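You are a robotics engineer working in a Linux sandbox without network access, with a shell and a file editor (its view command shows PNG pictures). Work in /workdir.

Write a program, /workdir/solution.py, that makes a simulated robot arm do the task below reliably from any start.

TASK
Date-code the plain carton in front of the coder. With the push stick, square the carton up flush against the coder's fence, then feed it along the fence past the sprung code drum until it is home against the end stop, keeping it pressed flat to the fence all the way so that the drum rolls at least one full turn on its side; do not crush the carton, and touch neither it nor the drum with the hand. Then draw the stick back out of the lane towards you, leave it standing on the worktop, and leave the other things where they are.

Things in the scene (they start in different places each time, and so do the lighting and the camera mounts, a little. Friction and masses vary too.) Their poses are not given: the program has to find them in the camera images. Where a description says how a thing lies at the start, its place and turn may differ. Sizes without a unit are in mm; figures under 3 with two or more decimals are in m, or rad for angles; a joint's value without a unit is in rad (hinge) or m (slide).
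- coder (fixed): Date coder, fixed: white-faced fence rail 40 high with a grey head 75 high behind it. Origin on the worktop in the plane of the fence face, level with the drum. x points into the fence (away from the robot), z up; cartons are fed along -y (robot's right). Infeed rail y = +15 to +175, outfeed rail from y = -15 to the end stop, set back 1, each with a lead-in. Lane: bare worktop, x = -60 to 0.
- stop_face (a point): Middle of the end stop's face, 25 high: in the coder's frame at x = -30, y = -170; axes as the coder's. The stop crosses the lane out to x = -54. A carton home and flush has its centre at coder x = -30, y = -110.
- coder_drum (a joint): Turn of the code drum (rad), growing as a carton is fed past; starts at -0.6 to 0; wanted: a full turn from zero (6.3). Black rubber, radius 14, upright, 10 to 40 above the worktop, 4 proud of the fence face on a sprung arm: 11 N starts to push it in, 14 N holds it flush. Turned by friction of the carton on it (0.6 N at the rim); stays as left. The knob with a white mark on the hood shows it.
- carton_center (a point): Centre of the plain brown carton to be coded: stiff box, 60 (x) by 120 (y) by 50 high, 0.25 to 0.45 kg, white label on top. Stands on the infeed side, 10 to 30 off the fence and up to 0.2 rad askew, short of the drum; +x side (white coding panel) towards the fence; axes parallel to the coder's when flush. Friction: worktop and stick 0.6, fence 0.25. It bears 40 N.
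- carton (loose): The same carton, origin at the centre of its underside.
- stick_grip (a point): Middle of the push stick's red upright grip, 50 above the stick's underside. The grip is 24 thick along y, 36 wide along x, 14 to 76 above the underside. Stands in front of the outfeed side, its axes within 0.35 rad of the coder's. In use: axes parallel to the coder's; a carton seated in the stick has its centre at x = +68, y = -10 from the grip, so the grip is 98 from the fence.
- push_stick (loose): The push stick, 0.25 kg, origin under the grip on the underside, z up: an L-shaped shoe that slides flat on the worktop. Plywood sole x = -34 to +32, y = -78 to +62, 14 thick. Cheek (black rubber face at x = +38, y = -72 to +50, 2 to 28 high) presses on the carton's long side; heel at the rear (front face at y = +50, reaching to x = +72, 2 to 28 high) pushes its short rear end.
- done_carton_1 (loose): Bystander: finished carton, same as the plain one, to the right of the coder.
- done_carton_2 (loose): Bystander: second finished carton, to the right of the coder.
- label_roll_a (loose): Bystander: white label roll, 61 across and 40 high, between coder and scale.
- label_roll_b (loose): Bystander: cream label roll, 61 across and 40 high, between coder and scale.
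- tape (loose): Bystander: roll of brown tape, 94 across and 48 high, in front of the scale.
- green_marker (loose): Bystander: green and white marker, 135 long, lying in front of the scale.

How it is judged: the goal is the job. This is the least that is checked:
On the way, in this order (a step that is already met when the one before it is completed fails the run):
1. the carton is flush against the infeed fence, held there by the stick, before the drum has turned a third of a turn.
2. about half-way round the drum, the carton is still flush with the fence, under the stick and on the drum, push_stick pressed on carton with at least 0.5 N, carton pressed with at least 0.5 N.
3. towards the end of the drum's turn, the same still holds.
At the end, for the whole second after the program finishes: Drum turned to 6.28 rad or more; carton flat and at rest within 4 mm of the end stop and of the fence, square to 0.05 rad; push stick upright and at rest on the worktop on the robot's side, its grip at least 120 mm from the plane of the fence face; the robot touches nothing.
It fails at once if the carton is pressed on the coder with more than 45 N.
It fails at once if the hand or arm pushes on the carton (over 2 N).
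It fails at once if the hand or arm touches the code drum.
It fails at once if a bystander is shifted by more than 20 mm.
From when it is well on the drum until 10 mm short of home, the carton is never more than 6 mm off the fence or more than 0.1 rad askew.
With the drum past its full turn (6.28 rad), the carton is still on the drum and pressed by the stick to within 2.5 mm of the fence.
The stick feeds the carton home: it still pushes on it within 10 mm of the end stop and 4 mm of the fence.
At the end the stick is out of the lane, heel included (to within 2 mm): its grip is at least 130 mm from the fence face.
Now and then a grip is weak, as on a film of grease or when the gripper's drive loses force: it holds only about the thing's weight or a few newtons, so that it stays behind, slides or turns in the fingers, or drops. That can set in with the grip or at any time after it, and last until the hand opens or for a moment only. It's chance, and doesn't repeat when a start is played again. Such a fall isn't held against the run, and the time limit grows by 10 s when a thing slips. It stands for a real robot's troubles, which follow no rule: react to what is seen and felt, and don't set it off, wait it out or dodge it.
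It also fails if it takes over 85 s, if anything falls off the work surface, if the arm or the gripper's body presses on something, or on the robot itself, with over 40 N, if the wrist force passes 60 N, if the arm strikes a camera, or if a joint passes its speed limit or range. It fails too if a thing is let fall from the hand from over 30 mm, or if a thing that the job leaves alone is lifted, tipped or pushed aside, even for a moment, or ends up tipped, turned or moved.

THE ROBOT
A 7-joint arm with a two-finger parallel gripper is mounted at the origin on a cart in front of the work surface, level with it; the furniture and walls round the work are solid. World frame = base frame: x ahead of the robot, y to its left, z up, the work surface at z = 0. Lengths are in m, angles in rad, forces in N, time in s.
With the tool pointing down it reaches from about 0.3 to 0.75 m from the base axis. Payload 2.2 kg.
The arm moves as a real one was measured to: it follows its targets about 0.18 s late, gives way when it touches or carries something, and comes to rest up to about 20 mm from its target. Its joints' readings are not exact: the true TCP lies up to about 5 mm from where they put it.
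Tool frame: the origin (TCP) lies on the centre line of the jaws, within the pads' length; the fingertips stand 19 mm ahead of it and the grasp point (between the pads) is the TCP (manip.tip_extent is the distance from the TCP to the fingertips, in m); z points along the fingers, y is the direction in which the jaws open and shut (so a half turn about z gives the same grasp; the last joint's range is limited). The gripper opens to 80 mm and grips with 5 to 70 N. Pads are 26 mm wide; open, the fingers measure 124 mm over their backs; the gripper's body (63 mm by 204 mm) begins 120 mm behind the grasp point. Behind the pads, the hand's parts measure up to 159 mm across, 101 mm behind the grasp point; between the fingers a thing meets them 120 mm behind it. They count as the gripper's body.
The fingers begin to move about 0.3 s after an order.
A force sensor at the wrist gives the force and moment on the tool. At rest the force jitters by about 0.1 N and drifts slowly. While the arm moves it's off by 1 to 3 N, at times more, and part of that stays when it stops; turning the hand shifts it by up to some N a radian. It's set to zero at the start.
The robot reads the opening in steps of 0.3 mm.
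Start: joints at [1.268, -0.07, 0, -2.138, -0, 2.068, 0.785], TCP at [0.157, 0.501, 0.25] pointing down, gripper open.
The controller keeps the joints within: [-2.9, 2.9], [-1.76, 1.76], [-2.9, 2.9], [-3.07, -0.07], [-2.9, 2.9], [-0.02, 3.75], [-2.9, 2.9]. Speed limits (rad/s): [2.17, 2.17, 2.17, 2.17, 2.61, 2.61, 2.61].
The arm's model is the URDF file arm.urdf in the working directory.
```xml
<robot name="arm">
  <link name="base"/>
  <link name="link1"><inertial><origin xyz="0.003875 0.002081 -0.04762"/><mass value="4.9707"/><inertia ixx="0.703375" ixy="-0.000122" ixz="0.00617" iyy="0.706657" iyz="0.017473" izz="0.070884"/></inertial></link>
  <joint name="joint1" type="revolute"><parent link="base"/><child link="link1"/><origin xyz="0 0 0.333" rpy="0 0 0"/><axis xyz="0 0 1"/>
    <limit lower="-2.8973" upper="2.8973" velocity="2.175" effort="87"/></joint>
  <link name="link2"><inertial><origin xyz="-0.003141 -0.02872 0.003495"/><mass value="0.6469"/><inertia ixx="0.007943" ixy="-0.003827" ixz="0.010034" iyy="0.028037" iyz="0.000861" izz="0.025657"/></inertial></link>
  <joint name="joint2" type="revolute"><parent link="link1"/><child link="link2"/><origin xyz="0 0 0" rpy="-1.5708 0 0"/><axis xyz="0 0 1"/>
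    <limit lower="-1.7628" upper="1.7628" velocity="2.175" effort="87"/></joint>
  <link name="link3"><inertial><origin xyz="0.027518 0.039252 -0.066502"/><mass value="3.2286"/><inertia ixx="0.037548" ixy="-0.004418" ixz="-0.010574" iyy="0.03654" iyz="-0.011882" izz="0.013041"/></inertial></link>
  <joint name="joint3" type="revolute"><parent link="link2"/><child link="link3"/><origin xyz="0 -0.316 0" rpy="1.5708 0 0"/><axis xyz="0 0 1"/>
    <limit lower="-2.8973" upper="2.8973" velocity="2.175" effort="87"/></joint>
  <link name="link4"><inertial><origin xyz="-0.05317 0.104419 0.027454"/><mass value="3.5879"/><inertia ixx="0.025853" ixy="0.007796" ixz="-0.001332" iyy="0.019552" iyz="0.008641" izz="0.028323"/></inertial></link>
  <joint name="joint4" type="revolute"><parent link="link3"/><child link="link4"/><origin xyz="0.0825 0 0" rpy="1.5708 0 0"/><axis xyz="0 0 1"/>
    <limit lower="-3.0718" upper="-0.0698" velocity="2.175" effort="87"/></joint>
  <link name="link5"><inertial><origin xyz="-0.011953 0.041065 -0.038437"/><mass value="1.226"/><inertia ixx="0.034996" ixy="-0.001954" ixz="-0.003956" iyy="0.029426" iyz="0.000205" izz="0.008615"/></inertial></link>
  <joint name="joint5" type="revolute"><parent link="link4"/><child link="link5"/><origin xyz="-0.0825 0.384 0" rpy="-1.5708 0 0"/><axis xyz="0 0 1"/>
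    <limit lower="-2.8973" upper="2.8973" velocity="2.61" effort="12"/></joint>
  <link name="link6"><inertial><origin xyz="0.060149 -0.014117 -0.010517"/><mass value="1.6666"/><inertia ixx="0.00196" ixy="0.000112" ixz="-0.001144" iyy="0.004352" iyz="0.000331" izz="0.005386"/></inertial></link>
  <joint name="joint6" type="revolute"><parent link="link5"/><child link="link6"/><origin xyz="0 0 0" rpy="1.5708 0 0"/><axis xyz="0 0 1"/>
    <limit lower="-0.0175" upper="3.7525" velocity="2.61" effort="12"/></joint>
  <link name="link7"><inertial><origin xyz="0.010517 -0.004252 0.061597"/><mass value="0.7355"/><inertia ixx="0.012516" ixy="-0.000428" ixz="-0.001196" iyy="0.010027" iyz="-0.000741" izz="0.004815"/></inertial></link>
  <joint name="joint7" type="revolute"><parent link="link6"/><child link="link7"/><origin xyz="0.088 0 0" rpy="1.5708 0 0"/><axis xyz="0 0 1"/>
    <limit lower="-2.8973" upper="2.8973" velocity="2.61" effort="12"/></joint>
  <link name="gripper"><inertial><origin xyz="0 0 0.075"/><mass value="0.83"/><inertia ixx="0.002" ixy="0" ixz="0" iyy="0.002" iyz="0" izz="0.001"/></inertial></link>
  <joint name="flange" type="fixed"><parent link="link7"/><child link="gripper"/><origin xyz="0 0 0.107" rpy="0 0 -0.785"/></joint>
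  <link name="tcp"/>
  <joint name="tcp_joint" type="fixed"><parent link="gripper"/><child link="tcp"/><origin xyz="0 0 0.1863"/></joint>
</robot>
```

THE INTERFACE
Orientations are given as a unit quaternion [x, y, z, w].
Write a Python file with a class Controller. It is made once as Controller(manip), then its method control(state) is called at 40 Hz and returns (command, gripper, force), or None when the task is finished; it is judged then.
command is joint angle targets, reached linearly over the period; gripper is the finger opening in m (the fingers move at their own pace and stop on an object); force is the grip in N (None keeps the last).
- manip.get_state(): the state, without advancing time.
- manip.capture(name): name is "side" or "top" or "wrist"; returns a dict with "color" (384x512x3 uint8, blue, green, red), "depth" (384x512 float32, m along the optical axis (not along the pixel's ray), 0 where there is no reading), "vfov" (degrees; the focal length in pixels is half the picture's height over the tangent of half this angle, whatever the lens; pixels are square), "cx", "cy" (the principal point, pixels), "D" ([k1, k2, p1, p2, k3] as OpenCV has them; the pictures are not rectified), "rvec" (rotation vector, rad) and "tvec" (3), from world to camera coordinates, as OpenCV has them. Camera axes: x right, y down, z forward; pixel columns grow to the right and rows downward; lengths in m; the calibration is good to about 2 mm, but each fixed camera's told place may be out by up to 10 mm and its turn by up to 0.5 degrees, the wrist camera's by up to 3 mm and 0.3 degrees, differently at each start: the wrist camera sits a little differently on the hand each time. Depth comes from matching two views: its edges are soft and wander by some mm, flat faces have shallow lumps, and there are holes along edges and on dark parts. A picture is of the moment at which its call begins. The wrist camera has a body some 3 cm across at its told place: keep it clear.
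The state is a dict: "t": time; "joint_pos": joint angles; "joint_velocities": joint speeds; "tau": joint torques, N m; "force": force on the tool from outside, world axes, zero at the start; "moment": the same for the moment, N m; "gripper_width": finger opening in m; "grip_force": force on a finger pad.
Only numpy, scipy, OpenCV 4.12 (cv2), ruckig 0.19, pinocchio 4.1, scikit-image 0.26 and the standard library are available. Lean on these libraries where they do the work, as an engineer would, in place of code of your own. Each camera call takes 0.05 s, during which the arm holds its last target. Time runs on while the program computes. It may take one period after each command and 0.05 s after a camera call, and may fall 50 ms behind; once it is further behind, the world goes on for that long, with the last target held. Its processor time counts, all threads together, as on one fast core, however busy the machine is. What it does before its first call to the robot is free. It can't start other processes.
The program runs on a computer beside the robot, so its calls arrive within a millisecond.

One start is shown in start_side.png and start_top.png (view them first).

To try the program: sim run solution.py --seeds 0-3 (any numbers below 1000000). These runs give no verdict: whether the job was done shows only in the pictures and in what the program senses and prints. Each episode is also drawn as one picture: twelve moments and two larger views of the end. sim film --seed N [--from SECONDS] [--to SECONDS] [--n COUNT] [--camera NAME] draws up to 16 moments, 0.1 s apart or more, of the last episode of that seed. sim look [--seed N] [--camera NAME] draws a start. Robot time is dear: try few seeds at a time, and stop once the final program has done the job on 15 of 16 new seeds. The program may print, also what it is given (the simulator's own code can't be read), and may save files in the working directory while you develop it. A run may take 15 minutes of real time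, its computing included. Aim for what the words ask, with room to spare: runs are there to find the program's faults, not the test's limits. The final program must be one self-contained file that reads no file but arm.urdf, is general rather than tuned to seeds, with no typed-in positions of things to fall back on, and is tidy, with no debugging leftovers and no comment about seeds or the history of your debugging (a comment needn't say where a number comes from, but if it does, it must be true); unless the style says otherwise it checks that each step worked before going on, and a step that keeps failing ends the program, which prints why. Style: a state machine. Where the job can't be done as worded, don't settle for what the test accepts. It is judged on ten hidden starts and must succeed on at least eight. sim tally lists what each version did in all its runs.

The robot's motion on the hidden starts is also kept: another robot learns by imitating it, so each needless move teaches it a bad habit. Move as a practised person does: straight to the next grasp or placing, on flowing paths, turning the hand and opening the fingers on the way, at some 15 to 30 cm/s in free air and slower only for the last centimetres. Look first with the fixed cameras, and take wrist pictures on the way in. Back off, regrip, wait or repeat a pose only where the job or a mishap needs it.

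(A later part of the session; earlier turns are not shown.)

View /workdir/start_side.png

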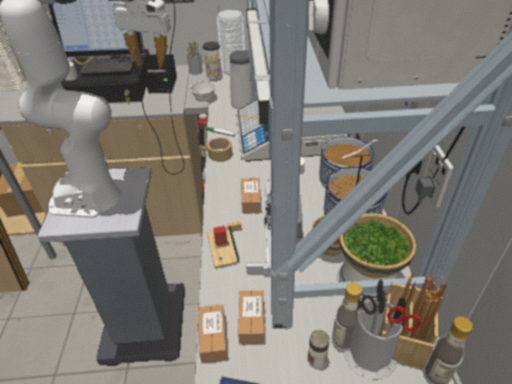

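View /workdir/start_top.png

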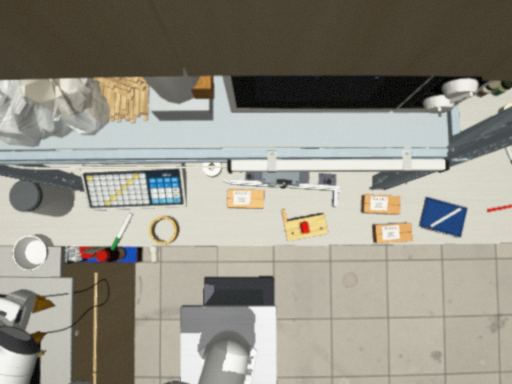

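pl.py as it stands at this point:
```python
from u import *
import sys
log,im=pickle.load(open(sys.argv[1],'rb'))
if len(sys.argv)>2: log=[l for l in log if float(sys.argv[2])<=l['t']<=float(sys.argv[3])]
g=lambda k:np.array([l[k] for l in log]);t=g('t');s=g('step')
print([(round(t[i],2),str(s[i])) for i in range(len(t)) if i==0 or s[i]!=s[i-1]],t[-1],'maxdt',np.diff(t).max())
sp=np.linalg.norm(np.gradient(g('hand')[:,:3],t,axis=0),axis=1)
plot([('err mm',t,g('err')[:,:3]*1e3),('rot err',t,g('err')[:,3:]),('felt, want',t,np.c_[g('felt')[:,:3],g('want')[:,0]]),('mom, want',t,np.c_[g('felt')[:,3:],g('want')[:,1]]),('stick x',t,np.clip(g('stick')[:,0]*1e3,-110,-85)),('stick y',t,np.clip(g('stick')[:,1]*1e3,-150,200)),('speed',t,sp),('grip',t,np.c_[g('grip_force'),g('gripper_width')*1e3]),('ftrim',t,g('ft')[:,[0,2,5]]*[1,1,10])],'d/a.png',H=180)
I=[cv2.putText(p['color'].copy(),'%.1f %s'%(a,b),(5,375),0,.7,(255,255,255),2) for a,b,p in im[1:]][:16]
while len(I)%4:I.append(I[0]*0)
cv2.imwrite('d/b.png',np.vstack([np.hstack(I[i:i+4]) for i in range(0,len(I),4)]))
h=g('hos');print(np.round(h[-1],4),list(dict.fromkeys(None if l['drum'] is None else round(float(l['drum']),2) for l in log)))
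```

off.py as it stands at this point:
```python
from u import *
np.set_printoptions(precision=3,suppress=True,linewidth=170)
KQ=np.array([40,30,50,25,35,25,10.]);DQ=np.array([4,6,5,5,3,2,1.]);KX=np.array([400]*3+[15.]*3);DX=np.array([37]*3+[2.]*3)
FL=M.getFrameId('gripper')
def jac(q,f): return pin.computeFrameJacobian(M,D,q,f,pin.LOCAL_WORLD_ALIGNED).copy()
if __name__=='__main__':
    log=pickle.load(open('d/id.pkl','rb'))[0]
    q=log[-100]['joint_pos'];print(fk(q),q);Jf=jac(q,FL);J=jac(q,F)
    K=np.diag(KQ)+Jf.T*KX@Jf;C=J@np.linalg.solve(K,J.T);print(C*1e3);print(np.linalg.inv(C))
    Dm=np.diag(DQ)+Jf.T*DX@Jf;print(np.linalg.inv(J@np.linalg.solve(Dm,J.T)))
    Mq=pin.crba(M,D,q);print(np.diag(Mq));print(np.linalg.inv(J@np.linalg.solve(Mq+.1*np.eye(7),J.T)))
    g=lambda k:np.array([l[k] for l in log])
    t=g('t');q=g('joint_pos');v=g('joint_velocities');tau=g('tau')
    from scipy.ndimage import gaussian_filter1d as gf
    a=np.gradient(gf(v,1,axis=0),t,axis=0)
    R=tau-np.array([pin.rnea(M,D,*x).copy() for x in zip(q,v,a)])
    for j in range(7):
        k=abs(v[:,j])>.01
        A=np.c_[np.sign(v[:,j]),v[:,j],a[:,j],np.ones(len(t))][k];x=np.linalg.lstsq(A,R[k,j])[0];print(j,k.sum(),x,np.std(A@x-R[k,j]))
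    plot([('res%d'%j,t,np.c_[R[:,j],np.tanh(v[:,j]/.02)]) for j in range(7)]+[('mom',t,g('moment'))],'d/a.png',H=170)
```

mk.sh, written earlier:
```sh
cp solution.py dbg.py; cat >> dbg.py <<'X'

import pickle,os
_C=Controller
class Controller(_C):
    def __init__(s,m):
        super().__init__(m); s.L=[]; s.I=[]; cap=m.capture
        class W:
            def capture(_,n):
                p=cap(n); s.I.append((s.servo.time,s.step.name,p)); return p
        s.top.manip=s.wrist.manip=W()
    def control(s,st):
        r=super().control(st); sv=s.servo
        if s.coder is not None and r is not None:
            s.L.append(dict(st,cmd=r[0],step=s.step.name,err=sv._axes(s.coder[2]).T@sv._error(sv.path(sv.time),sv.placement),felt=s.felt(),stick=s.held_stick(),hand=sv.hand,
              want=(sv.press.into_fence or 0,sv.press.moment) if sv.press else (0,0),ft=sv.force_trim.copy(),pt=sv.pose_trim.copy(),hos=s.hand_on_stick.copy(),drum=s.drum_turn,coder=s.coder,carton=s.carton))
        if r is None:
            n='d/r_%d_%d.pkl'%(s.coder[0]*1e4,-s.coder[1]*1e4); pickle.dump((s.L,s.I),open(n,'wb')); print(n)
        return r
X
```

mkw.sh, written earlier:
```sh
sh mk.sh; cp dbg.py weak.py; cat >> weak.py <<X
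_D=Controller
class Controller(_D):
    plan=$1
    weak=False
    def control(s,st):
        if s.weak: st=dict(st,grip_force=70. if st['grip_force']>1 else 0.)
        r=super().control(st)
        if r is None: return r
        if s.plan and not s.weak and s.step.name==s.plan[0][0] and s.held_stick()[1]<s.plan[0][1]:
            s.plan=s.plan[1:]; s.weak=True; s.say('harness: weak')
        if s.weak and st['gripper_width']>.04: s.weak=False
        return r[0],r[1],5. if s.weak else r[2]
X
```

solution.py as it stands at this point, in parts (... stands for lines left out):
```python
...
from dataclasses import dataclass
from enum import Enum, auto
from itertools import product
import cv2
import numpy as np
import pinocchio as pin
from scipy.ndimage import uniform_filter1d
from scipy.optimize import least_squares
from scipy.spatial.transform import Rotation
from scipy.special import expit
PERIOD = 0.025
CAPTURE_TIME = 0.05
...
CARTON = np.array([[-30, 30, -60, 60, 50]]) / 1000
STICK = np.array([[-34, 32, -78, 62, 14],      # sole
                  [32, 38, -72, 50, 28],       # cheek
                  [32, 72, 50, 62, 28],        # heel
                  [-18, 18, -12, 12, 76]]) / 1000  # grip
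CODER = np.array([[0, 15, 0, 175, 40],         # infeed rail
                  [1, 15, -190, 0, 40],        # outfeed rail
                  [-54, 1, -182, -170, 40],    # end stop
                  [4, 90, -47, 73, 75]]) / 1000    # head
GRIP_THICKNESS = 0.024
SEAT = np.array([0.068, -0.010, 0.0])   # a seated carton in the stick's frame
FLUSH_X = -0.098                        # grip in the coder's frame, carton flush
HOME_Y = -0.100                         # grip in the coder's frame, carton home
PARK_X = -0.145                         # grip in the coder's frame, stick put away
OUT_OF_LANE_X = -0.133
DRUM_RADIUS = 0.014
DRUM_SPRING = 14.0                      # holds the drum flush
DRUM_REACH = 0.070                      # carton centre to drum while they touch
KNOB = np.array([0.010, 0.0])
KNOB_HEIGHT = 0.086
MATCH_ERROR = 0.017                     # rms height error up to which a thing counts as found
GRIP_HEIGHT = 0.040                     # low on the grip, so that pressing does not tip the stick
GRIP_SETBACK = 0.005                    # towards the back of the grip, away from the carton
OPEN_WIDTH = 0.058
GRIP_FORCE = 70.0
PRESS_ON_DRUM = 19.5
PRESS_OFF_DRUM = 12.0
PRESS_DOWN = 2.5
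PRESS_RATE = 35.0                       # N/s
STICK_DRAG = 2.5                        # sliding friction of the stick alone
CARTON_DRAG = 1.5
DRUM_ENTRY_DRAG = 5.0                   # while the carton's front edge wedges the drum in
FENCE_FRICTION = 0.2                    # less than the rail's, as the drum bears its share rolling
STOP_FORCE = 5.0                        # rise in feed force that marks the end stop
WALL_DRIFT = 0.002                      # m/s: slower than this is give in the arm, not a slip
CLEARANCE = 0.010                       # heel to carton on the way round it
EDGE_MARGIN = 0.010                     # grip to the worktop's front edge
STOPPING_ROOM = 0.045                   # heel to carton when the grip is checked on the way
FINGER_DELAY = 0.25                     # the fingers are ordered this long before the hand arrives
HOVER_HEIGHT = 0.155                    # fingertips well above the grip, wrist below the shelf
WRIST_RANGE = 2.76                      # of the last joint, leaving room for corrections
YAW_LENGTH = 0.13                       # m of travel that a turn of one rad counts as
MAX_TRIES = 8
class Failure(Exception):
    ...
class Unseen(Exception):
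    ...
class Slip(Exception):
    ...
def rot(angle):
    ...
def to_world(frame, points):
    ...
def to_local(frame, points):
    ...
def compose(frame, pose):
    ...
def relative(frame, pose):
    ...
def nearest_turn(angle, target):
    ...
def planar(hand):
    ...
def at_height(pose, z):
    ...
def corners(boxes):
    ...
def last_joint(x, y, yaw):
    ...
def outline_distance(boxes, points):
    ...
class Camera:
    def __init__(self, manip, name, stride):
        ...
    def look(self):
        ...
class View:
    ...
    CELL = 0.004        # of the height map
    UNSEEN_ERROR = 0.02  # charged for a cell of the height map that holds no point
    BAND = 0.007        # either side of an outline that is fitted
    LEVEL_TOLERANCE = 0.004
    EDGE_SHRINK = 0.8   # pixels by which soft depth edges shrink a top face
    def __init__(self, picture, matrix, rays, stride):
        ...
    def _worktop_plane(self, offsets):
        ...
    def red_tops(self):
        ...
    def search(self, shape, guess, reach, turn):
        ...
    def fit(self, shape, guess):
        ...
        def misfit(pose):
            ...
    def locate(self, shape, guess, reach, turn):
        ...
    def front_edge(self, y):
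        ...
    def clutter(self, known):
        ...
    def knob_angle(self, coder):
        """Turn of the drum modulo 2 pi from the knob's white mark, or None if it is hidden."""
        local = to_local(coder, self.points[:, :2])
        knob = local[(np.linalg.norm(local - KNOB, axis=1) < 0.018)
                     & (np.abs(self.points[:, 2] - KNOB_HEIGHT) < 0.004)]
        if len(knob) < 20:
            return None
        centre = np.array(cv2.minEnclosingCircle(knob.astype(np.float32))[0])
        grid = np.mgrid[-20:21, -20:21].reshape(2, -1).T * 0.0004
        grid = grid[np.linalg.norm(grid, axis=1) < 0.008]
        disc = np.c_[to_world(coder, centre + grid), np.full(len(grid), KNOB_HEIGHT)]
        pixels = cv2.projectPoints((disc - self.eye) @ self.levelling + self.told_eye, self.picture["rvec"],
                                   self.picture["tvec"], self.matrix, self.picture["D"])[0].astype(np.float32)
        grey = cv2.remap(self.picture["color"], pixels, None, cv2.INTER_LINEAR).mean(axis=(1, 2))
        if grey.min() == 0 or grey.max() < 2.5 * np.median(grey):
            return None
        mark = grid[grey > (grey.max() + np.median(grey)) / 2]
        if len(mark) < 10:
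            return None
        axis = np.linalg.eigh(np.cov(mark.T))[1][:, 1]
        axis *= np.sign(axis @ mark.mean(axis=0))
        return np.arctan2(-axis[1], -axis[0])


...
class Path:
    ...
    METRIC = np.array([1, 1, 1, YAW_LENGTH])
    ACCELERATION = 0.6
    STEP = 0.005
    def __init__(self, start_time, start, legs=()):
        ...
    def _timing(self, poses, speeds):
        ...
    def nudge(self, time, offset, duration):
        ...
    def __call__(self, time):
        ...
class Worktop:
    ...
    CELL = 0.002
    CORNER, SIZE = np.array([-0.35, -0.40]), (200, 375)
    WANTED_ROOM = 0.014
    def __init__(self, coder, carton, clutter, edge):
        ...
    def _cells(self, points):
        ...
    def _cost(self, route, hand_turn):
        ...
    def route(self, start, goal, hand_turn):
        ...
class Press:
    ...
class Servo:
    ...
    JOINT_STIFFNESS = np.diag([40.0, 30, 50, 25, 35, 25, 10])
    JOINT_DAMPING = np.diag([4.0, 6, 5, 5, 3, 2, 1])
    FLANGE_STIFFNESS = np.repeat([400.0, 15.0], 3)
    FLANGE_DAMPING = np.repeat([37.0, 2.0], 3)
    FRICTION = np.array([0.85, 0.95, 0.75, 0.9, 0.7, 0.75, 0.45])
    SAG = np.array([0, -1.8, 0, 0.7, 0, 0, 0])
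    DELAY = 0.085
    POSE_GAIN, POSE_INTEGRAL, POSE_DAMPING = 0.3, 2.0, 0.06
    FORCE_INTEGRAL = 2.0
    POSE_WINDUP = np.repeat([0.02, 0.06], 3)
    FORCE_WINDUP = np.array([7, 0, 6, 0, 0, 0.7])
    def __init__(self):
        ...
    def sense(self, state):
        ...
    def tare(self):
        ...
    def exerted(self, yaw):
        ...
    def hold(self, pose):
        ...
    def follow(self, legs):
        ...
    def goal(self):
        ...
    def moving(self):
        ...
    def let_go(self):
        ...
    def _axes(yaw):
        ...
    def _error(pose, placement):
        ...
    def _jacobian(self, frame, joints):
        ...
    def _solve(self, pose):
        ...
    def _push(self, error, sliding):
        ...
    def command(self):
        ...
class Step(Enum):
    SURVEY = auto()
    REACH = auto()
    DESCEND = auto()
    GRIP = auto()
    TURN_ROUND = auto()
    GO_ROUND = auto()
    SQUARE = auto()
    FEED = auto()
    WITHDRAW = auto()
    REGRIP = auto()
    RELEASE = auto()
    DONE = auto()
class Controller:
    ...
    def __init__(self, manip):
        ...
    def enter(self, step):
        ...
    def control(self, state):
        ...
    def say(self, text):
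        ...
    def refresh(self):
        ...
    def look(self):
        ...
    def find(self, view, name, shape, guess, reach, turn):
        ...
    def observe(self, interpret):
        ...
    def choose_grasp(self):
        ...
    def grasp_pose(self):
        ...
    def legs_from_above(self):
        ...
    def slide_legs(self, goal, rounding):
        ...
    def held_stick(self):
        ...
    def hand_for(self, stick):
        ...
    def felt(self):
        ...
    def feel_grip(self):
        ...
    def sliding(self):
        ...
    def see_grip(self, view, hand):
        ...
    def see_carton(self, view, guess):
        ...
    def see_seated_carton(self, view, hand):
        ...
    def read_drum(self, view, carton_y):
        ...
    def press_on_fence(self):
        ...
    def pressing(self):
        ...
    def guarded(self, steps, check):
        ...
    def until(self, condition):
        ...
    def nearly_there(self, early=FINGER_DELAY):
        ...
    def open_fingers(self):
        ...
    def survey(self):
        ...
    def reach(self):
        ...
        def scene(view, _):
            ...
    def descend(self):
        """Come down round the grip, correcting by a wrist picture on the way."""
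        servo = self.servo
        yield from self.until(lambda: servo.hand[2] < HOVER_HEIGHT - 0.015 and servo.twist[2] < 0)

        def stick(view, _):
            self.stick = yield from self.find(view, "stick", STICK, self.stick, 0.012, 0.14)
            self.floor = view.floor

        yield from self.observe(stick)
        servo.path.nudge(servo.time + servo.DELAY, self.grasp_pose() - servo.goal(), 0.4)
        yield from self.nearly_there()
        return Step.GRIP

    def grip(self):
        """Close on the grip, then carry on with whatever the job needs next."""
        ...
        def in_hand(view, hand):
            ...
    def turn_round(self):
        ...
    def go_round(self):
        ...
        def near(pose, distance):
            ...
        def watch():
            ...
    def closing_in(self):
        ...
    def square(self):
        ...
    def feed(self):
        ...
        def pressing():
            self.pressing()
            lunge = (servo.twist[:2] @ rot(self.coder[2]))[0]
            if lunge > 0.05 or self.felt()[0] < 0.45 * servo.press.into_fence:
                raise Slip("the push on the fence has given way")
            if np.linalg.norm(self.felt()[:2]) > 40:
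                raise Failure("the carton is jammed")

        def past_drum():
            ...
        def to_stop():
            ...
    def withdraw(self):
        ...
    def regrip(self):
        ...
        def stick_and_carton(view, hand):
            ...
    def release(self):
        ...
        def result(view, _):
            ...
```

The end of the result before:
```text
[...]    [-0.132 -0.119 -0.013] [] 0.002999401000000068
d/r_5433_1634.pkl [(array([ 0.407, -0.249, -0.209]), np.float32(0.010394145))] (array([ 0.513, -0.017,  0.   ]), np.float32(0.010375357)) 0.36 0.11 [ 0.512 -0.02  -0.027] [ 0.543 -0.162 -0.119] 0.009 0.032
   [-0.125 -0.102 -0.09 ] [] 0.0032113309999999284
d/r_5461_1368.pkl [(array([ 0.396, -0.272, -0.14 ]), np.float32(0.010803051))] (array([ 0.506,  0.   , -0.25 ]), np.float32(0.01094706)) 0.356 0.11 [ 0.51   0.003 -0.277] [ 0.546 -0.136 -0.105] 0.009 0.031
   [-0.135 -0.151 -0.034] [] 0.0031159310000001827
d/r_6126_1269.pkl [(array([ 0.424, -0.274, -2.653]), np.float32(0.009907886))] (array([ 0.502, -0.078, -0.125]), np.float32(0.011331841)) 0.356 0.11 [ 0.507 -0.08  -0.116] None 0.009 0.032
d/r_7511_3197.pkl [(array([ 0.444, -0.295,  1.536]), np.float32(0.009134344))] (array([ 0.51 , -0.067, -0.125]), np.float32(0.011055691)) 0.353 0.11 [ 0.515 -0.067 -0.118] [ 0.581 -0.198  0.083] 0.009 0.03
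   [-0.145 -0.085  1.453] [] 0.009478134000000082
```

```bash
cd /workdir; python3 - <<'E'
s=open('/workdir/solution.py').read()
a="        yield from self.until(lambda: servo.hand[2] < HOVER_HEIGHT - 0.015 and servo.twist[2] < 0)\n"
assert a in s
s=s.replace(a,"""        yield from self.until(lambda: servo.path(servo.time + DESCENT_LOOK)[2] < HOVER_HEIGHT - 0.02
                              and servo.path(servo.time + DESCENT_LOOK)[2] < servo.path(servo.time)[2] - 0.001)
""".replace("DESCENT_LOOK","0.05"))
s=s.replace("""        yield from self.until(lambda: servo.path(servo.time + 0.05)[2] < HOVER_HEIGHT - 0.02
                              and servo.path(servo.time + 0.05)[2] < servo.path(servo.time)[2] - 0.001)

""","""
        def coming_down():
            return servo.path(servo.time + 0.05)[2] < min(servo.path(servo.time)[2] - 0.001, HOVER_HEIGHT - 0.02)

""").replace("""        yield from self.observe(stick)
""","""        yield from self.until(coming_down)
        yield from self.observe(stick)
""")
open('/workdir/solution.py','w').write(s)
E
sh mk.sh; sim run dbg.py --seeds 4,5,10
```

```text
seed 4: ran (26.76 s, 0.11 s of it while the program computed)
  peaks (forces smoothed over 0.04 s; joint_speed as a share of its limit): {'wrist_N': 24.55, 'joint_speed': 0.75}
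  printed:
     12.5 s GO_ROUND: slip: the fingers hold with 29 N at 22 mm
     17.6 s SQUARE: carton -0.6 mm off the fence, 0.000 rad askew
     22.8 s FEED: carton 1.0 mm short of the end stop
     25.5 s RELEASE: carton -0.7 mm off the fence, -0.1 mm short of the stop and -0.001 rad askew; grip 146 mm from the fence
     25.5 s RELEASE: done, drum at 9.97 rad
    d/r_5586_2198.pkl
seed 5: ran (19.41 s, 0.11 s of it while the program computed)
  peaks (forces smoothed over 0.04 s; joint_speed as a share of its limit): {'wrist_N': 23.98, 'joint_speed': 0.66}
  printed:
     10.2 s SQUARE: carton -0.4 mm off the fence, -0.004 rad askew
     15.5 s FEED: carton 0.3 mm short of the end stop
     18.1 s RELEASE: carton -1.4 mm off the fence, -0.7 mm short of the stop and -0.000 rad askew; grip 147 mm from the fence
     18.1 s RELEASE: done, drum at 10.03 rad
    d/r_5809_1977.pkl
seed 10: ran (27.47 s, 0.12 s of it while the program computed)
  peaks (forces smoothed over 0.04 s; joint_speed as a share of its limit): {'wrist_N': 26.29, 'joint_speed': 0.75}
  printed:
      5.7 s TURN_ROUND: slip: the fingers hold with 52 N at 22 mm
     18.4 s SQUARE: carton -0.5 mm off the fence, -0.001 rad askew
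     23.5 s FEED: carton 1.1 mm short of the end stop
     26.2 s RELEASE: carton -1.1 mm off the fence, -0.4 mm short of the stop and 0.003 rad askew; grip 147 mm from the fence
     26.2 s RELEASE: done, drum at 10.09 rad
    d/r_5811_1853.pkl
seed 4 drawn, picture: /workdir/pics/film_15_4.png
seed 5 drawn, picture: /workdir/pics/film_15_5.png
seed 10 drawn, picture: /workdir/pics/film_15_10.png
3 run
```

View /workdir/pics/film_15_10.png

```bash
cd /workdir; python3 pl.py d/r_5586_2198.pkl; cat > sw.py <<'E'
import pickle,sys,numpy as np,cv2
from solution import *
class Fake:
    def capture(s,n): return s.pic
f=Fake();top=Camera(f,'top',1);out=[]
for fn in sys.argv[1:]:
    log,im=pickle.load(open(fn,'rb'));f.pic=im[0][2];v=top.look();C=log[-1]['coder'];K=log[0]['carton'];I=np.full((560,1000,3),255,'u1')
    k=v.search(CARTON,K,.03,.1)[0];P=v.clutter([])+K[:2]-k[:2]
    px=lambda p:np.c_[350-p[:,1]*1400,900-p[:,0]*1400].astype('i4')*1+[0,60]
    for p in px(P): cv2.circle(I,tuple(map(int,p)),2,(170,170,170),-1)
    for b in CODER: cv2.polylines(I,[px(to_world(C,corners(b[None])))],1,(0,0,0))
    for l in log[::4]:
        if l['step'] in('TURN_ROUND','GO_ROUND','SQUARE'):
            for b in STICK[:3]: cv2.polylines(I,[px(to_world(compose(C,l['stick']),corners(b[None])))],1,{'T':(0,0,255),'G':(255,100,0),'S':(0,170,0)}[l['step'][0]])
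    cv2.polylines(I,[px(np.array([l['hand'][:2] for l in log]))],0,(200,0,200),2);out.append(I)
    print(fn,'q7',np.min([l['joint_pos'][6] for l in log]),np.max([l['joint_pos'][6] for l in log]))
cv2.imwrite('d/c.png',np.vstack(out))
E
python3 sw.py d/r_5586_2198.pkl d/r_5809_1977.pkl d/r_5811_1853.pkl
```

View /workdir/d/c.png

View /workdir/d/a.png

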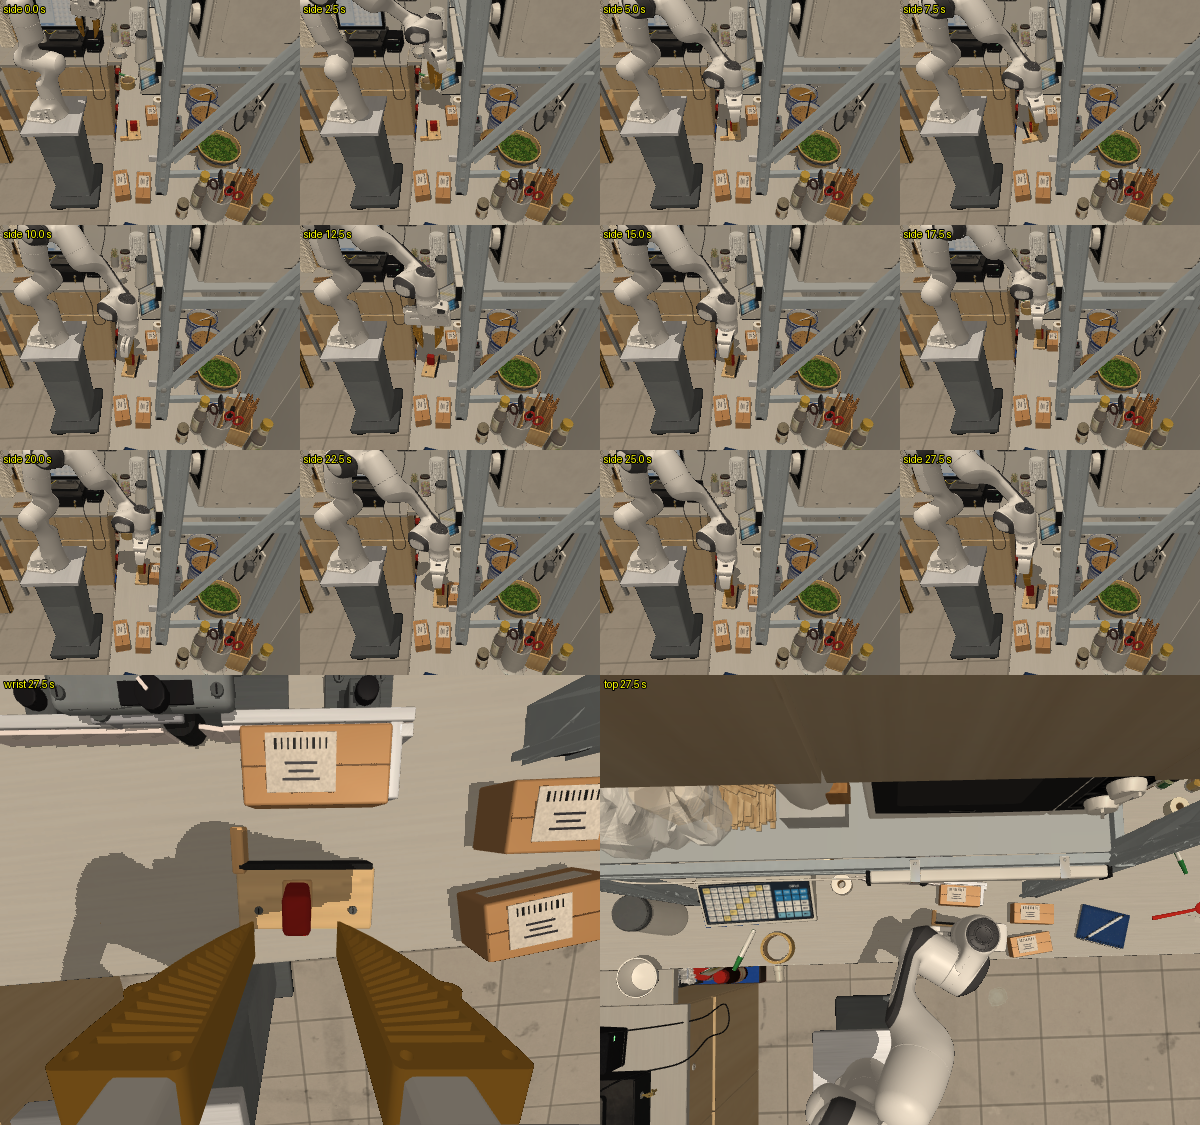

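```text
[(np.float64(3.16), 'DESCEND'), (np.float64(4.36), 'GRIP'), (np.float64(5.21), 'TURN_ROUND'), (np.float64(7.46), 'REGRIP'), (np.float64(8.16), 'DESCEND'), (np.float64(11.56), 'GRIP'), (np.float64(12.41), 'GO_ROUND'), (np.float64(12.46), 'REGRIP'), (np.float64(13.31), 'GRIP'), (np.float64(14.16), 'GO_ROUND'), (np.float64(16.13), 'SQUARE'), (np.float64(17.56), 'FEED'), (np.float64(22.83), 'WITHDRAW'), (np.float64(23.76), 'RELEASE')] 25.4333 maxdt 0.07500000000000284
[-0.004  -0.0011 -0.0015] [None, -0.14, 9.97]
d/r_5586_2198.pkl q7 -2.6638976629488225 0.6433384891665624
d/r_5809_1977.pkl q7 -1.338098031012146 0.5931568518025362
d/r_5811_1853.pkl q7 -2.6526209031841317 0.8491425950759947
```

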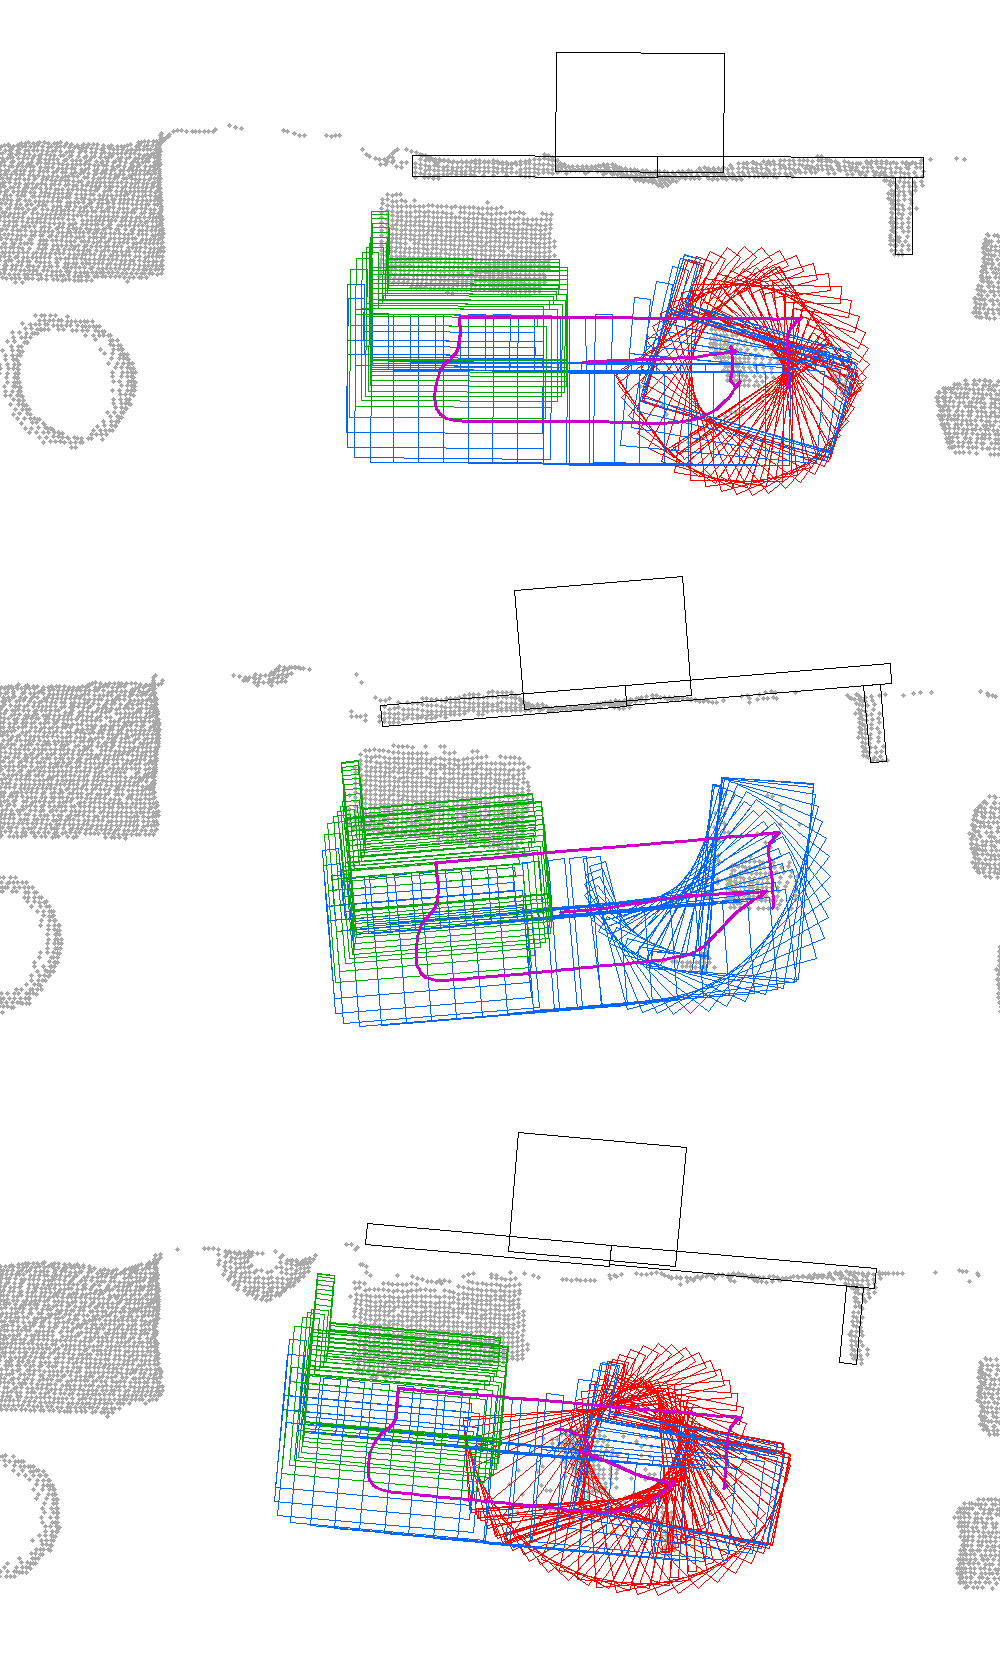

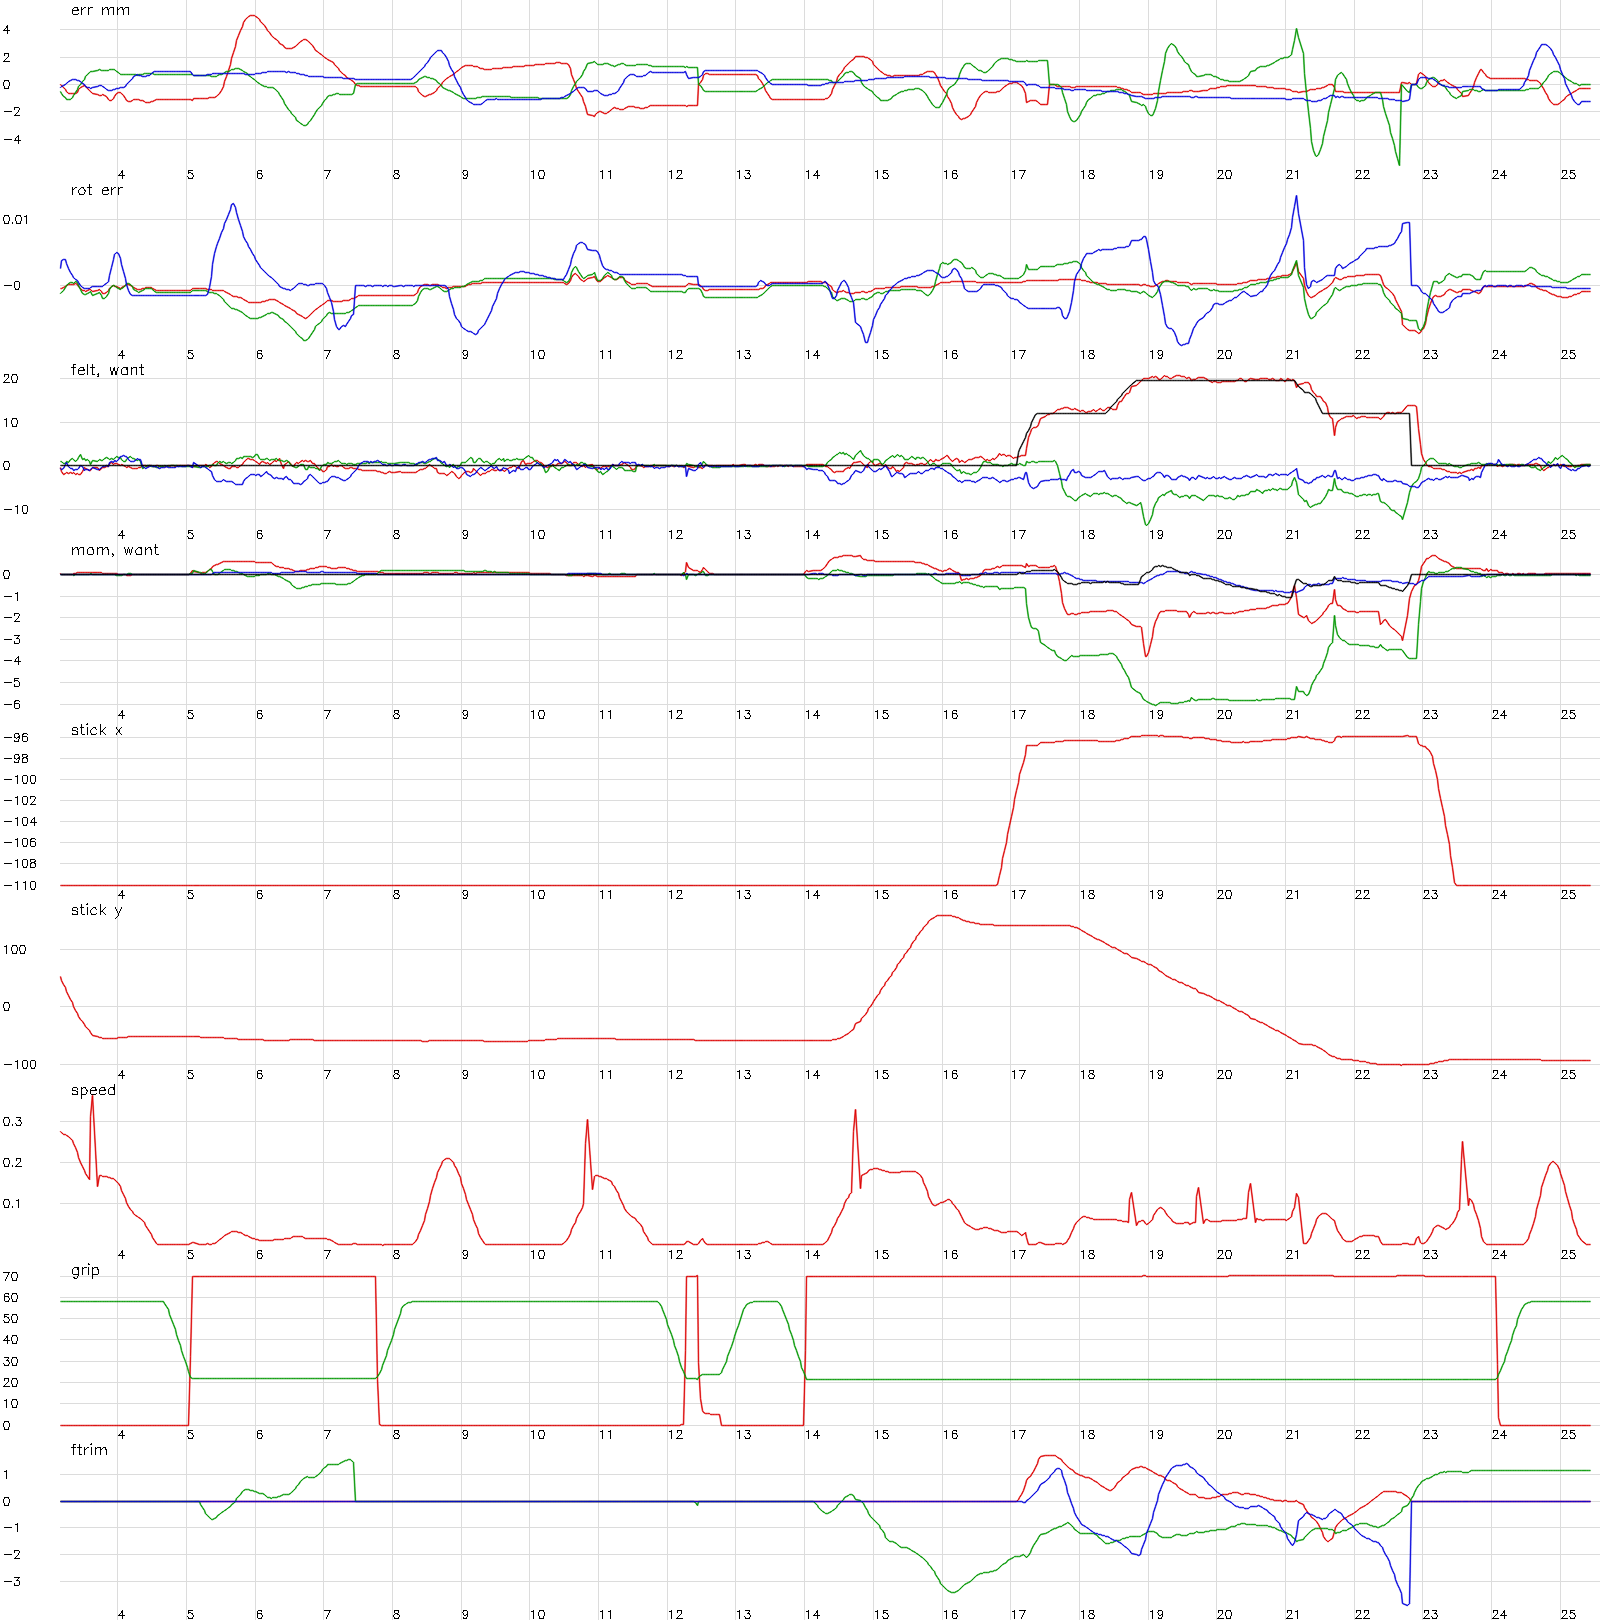

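```bash
cd /workdir; python3 - <<'E'
s=open('/workdir/solution.py').read()
def rep(a,b):
    global s
    assert s.count(a)==1,(s.count(a),a)
    s=s.replace(a,b)
rep("""        if grey.min() == 0 or grey.max() < 2.5 * np.median(grey):
            return None
        mark = grid[grey > (grey.max() + np.median(grey)) / 2]
        if len(mark) < 10:
            return None
        axis = np.linalg.eigh(np.cov(mark.T))[1][:, 1]
        axis *= np.sign(axis @ mark.mean(axis=0))
""","""        mark = grid[grey > (grey.max() + np.median(grey)) / 2]
        if grey.max() < 2.5 * np.median(grey) or len(mark) < 20:
            return None
        spread, axes = np.linalg.eigh(np.cov(mark.T))
        if spread[1] < 2 * spread[0]:
            return None
        axis = axes[:, 1] * np.sign(axes[:, 1] @ mark.mean(axis=0))
""")
rep("""            lunge = (servo.twist[:2] @ rot(self.coder[2]))[0]
            if lunge > 0.05 or self.felt()[0] < 0.45 * servo.press.into_fence:""","""            lunging = (servo.twist[:2] @ rot(self.coder[2]))[0] > 0.05
            if lunging and servo.press.into_fence > DRUM_SPRING + 3:""")
open('/workdir/solution.py','w').write(s)
E
cat > tk.py <<'E'
import pickle,sys,numpy as np
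from solution import *
from off import jac,F
class Fake:
    def capture(s,n): return s.pic
f=Fake();wr=Camera(f,'wrist',2)
for fn in sys.argv[1:]:
    log,im=pickle.load(open(fn,'rb'));C=log[-1]['coder'];R=[]
    for t,st,p in im:
        if st in('FEED','RELEASE','REACH'): f.pic=p;a=wr.look().knob_angle(C);R.append(None if a is None else round(float(a),2))
    L=[l for l in log if l['step']=='FEED' and l['want'][0]>17]
    vx=np.array([(jac(l['joint_pos'],F)@l['joint_velocities'])[:2]@[np.cos(C[2]),np.sin(C[2])] for l in L])
    print(fn,R,np.sort(vx)[-2:].round(3))
E
python3 tk.py d/r_5586_2198.pkl d/r_5809_1977.pkl d/r_5811_1853.pkl d/r_5461_1368.pkl;  sh mkw.sh "[('FEED',.05),('FEED',-.03)]"; sim run weak.py --seeds 11; python3 pl.py $(ls -t d/r_*|head -1); python3 - <<'E'
import glob,os,pickle,numpy as np
from solution import *
np.set_printoptions(precision=1,suppress=True,linewidth=190)
log,im=pickle.load(open(max(glob.glob('d/r_*'),key=os.path.getmtime),'rb'))
class Fake:
    def capture(s,n): return s.pic
f=Fake();wr=Camera(f,'wrist',2);C=log[-1]['coder']
for i,l in enumerate(log):
    if l['step']=='REGRIP' and log[i-1]['step']=='FEED':
        for m in log[i-3:i+9]: print('%.3f'%m['t'],m['step'],m['felt'][:3],m['stick']*1e3,round(m['hand'][2]*1e3,1))
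for t,st,p in im:
    if st in('REGRIP','FEED','SQUARE'):
        l=[x for x in log if x['t']<t+.01][-1];f.pic=p;v=wr.look();c=v.fit(CODER,C);k=v.locate(CARTON,compose(compose(C,l['stick']),SEAT),.035,.2);print(round(t,1),st,relative(c,k)*1e3)
E
```

```text
d/r_5586_2198.pkl [-0.16, -0.14, -2.53, 0.45, -2.59, -2.57, None] [0.007 0.007]
d/r_5809_1977.pkl [-0.16, -0.15, -2.52, 0.49, -2.53, -2.55, -1.43] [0.004 0.009]
d/r_5811_1853.pkl [-0.08, -0.01, -2.35, 0.65, -2.47, -2.95, None] [0.004 0.005]
d/r_5461_1368.pkl [-0.56, -0.5, -0.49, -2.72, 0.42, -2.9, -2.94, None] [0.003 0.005]
seed 11: ran (23.8 s, 0.15 s of it while the program computed)
  peaks (forces smoothed over 0.04 s; joint_speed as a share of its limit): {'wrist_N': 25.44, 'joint_speed': 0.35}
  printed:
      8.8 s SQUARE: carton -0.4 mm off the fence, -0.001 rad askew
     10.6 s FEED: harness: weak
     10.7 s FEED: slip: the push on the fence has given way
     13.6 s SQUARE: carton 0.4 mm off the fence, -0.009 rad askew
     14.9 s FEED: harness: weak
     15.0 s FEED: slip: the push on the fence has given way
     17.8 s SQUARE: carton 0.0 mm off the fence, 0.009 rad askew
     19.9 s FEED: carton 0.6 mm short of the end stop
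     22.4 s RELEASE: carton -1.1 mm off the fence, -0.2 mm short of the stop and -0.002 rad askew; grip 147 mm from the fence
     22.4 s RELEASE: done, drum at 9.69 rad
    d/r_5155_2259.pkl
seed 11 drawn, picture: /workdir/pics/film_16_11.png
1 run
[(np.float64(3.15), 'DESCEND'), (np.float64(4.32), 'GRIP'), (np.float64(5.18), 'GO_ROUND'), (np.float64(7.3), 'SQUARE'), (np.float64(8.8), 'FEED'), (np.float64(10.65), 'REGRIP'), (np.float64(11.7), 'GRIP'), (np.float64(12.55), 'SQUARE'), (np.float64(13.6), 'FEED'), (np.float64(14.98), 'REGRIP'), (np.float64(15.92), 'GRIP'), (np.float64(16.77), 'SQUARE'), (np.float64(17.77), 'FEED'), (np.float64(19.85), 'WITHDRAW'), (np.float64(20.75), 'RELEASE')] 22.425 maxdt 0.07500000000000284
[-0.0069 -0.0014 -0.0016] [None, -0.28, 4.88, 6.77, 9.69]
10.575 FEED [19.8 -6.3 -2.3] [-95.2  52.3   5.7] 40.0
10.600 FEED [20.1 -6.2 -2.8] [-95.2  50.8   5.9] 40.0
10.625 FEED [20.3 -6.1 -3. ] [-95.2  49.5   6.2] 40.0
10.650 REGRIP [17.  -5.6 -0.7] [-93.9  48.    8. ] 40.3
10.675 REGRIP [13.7 -4.3 -0.5] [-91.3  46.4  10.4] 41.3
10.700 REGRIP [11.9 -4.2 -0.2] [-88.2  44.4  12. ] 42.6
10.725 REGRIP [10.2 -3.5  0.8] [-85.1  42.5  13.1] 43.8
10.750 REGRIP [ 5.3 -0.1 -1.3] [-84.1  41.3  11.9] 44.2
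10.775 REGRIP [ 3.1  1.4 -0. ] [-85.5  41.   10.7] 43.7
10.800 REGRIP [1.5 1.4 0. ] [-87.1  41.4  10.5] 42.9
10.825 REGRIP [ 0.9  1.4 -0.4] [-88.9  42.1  11. ] 41.8
10.850 REGRIP [ 1.2  1.3 -0.2] [-90.6  42.9  11.8] 40.7
14.900 FEED [19.9 -6.5 -2.7] [-95.1 -27.8  -5.6] 41.9
14.925 FEED [19.4 -6.  -2.8] [-95.1 -29.3  -5.6] 41.9
14.950 FEED [19.  -5.8 -2.9] [-95.1 -30.8  -5.9] 41.9
14.975 REGRIP [14.9 -3.5 -1.3] [-93.8 -32.9  -8.7] 42.3
15.000 REGRIP [12.3 -4.9 -0.4] [-91.5 -35.6 -12.5] 43.3
15.025 REGRIP [10.8 -3.7  0.2] [-89.1 -37.6 -16.2] 44.2
15.050 REGRIP [ 9.6 -3.5  0.2] [-86.7 -39.7 -18.9] 45.1
15.075 REGRIP [ 5.7  0.6 -1.5] [-86.2 -40.5 -19.6] 45.1
15.100 REGRIP [ 2.7  0.6 -0.9] [-87.4 -40.3 -19.4] 44.3
15.125 REGRIP [ 0.9  0.8 -0.8] [-88.6 -39.5 -18.7] 43.3
15.150 REGRIP [ 0.6  0.8 -1.3] [-90.1 -38.3 -17.7] 42.2
15.175 REGRIP [ 1.1  0.6 -2.3] [-91.4 -37.  -16.4] 41.2
8.7 SQUARE [-29.7 130.6   1.4]
10.1 FEED [-29.6  74.5   0.5]
11.2 REGRIP [-32.9  27.4 -47.7]
13.5 SQUARE [-30.3  25.5  -7.6]
14.0 FEED [-30.   16.8  -4.2]
14.7 FEED [-30.2 -28.2  14.1]
15.6 REGRIP [-31.8 -49.   46.6]
17.6 SQUARE [-30.  -51.3  10.4]
18.4 FEED [-29.4 -74.1   9. ]
19.7 FEED [ -29.1 -109.1   -1.5]
```

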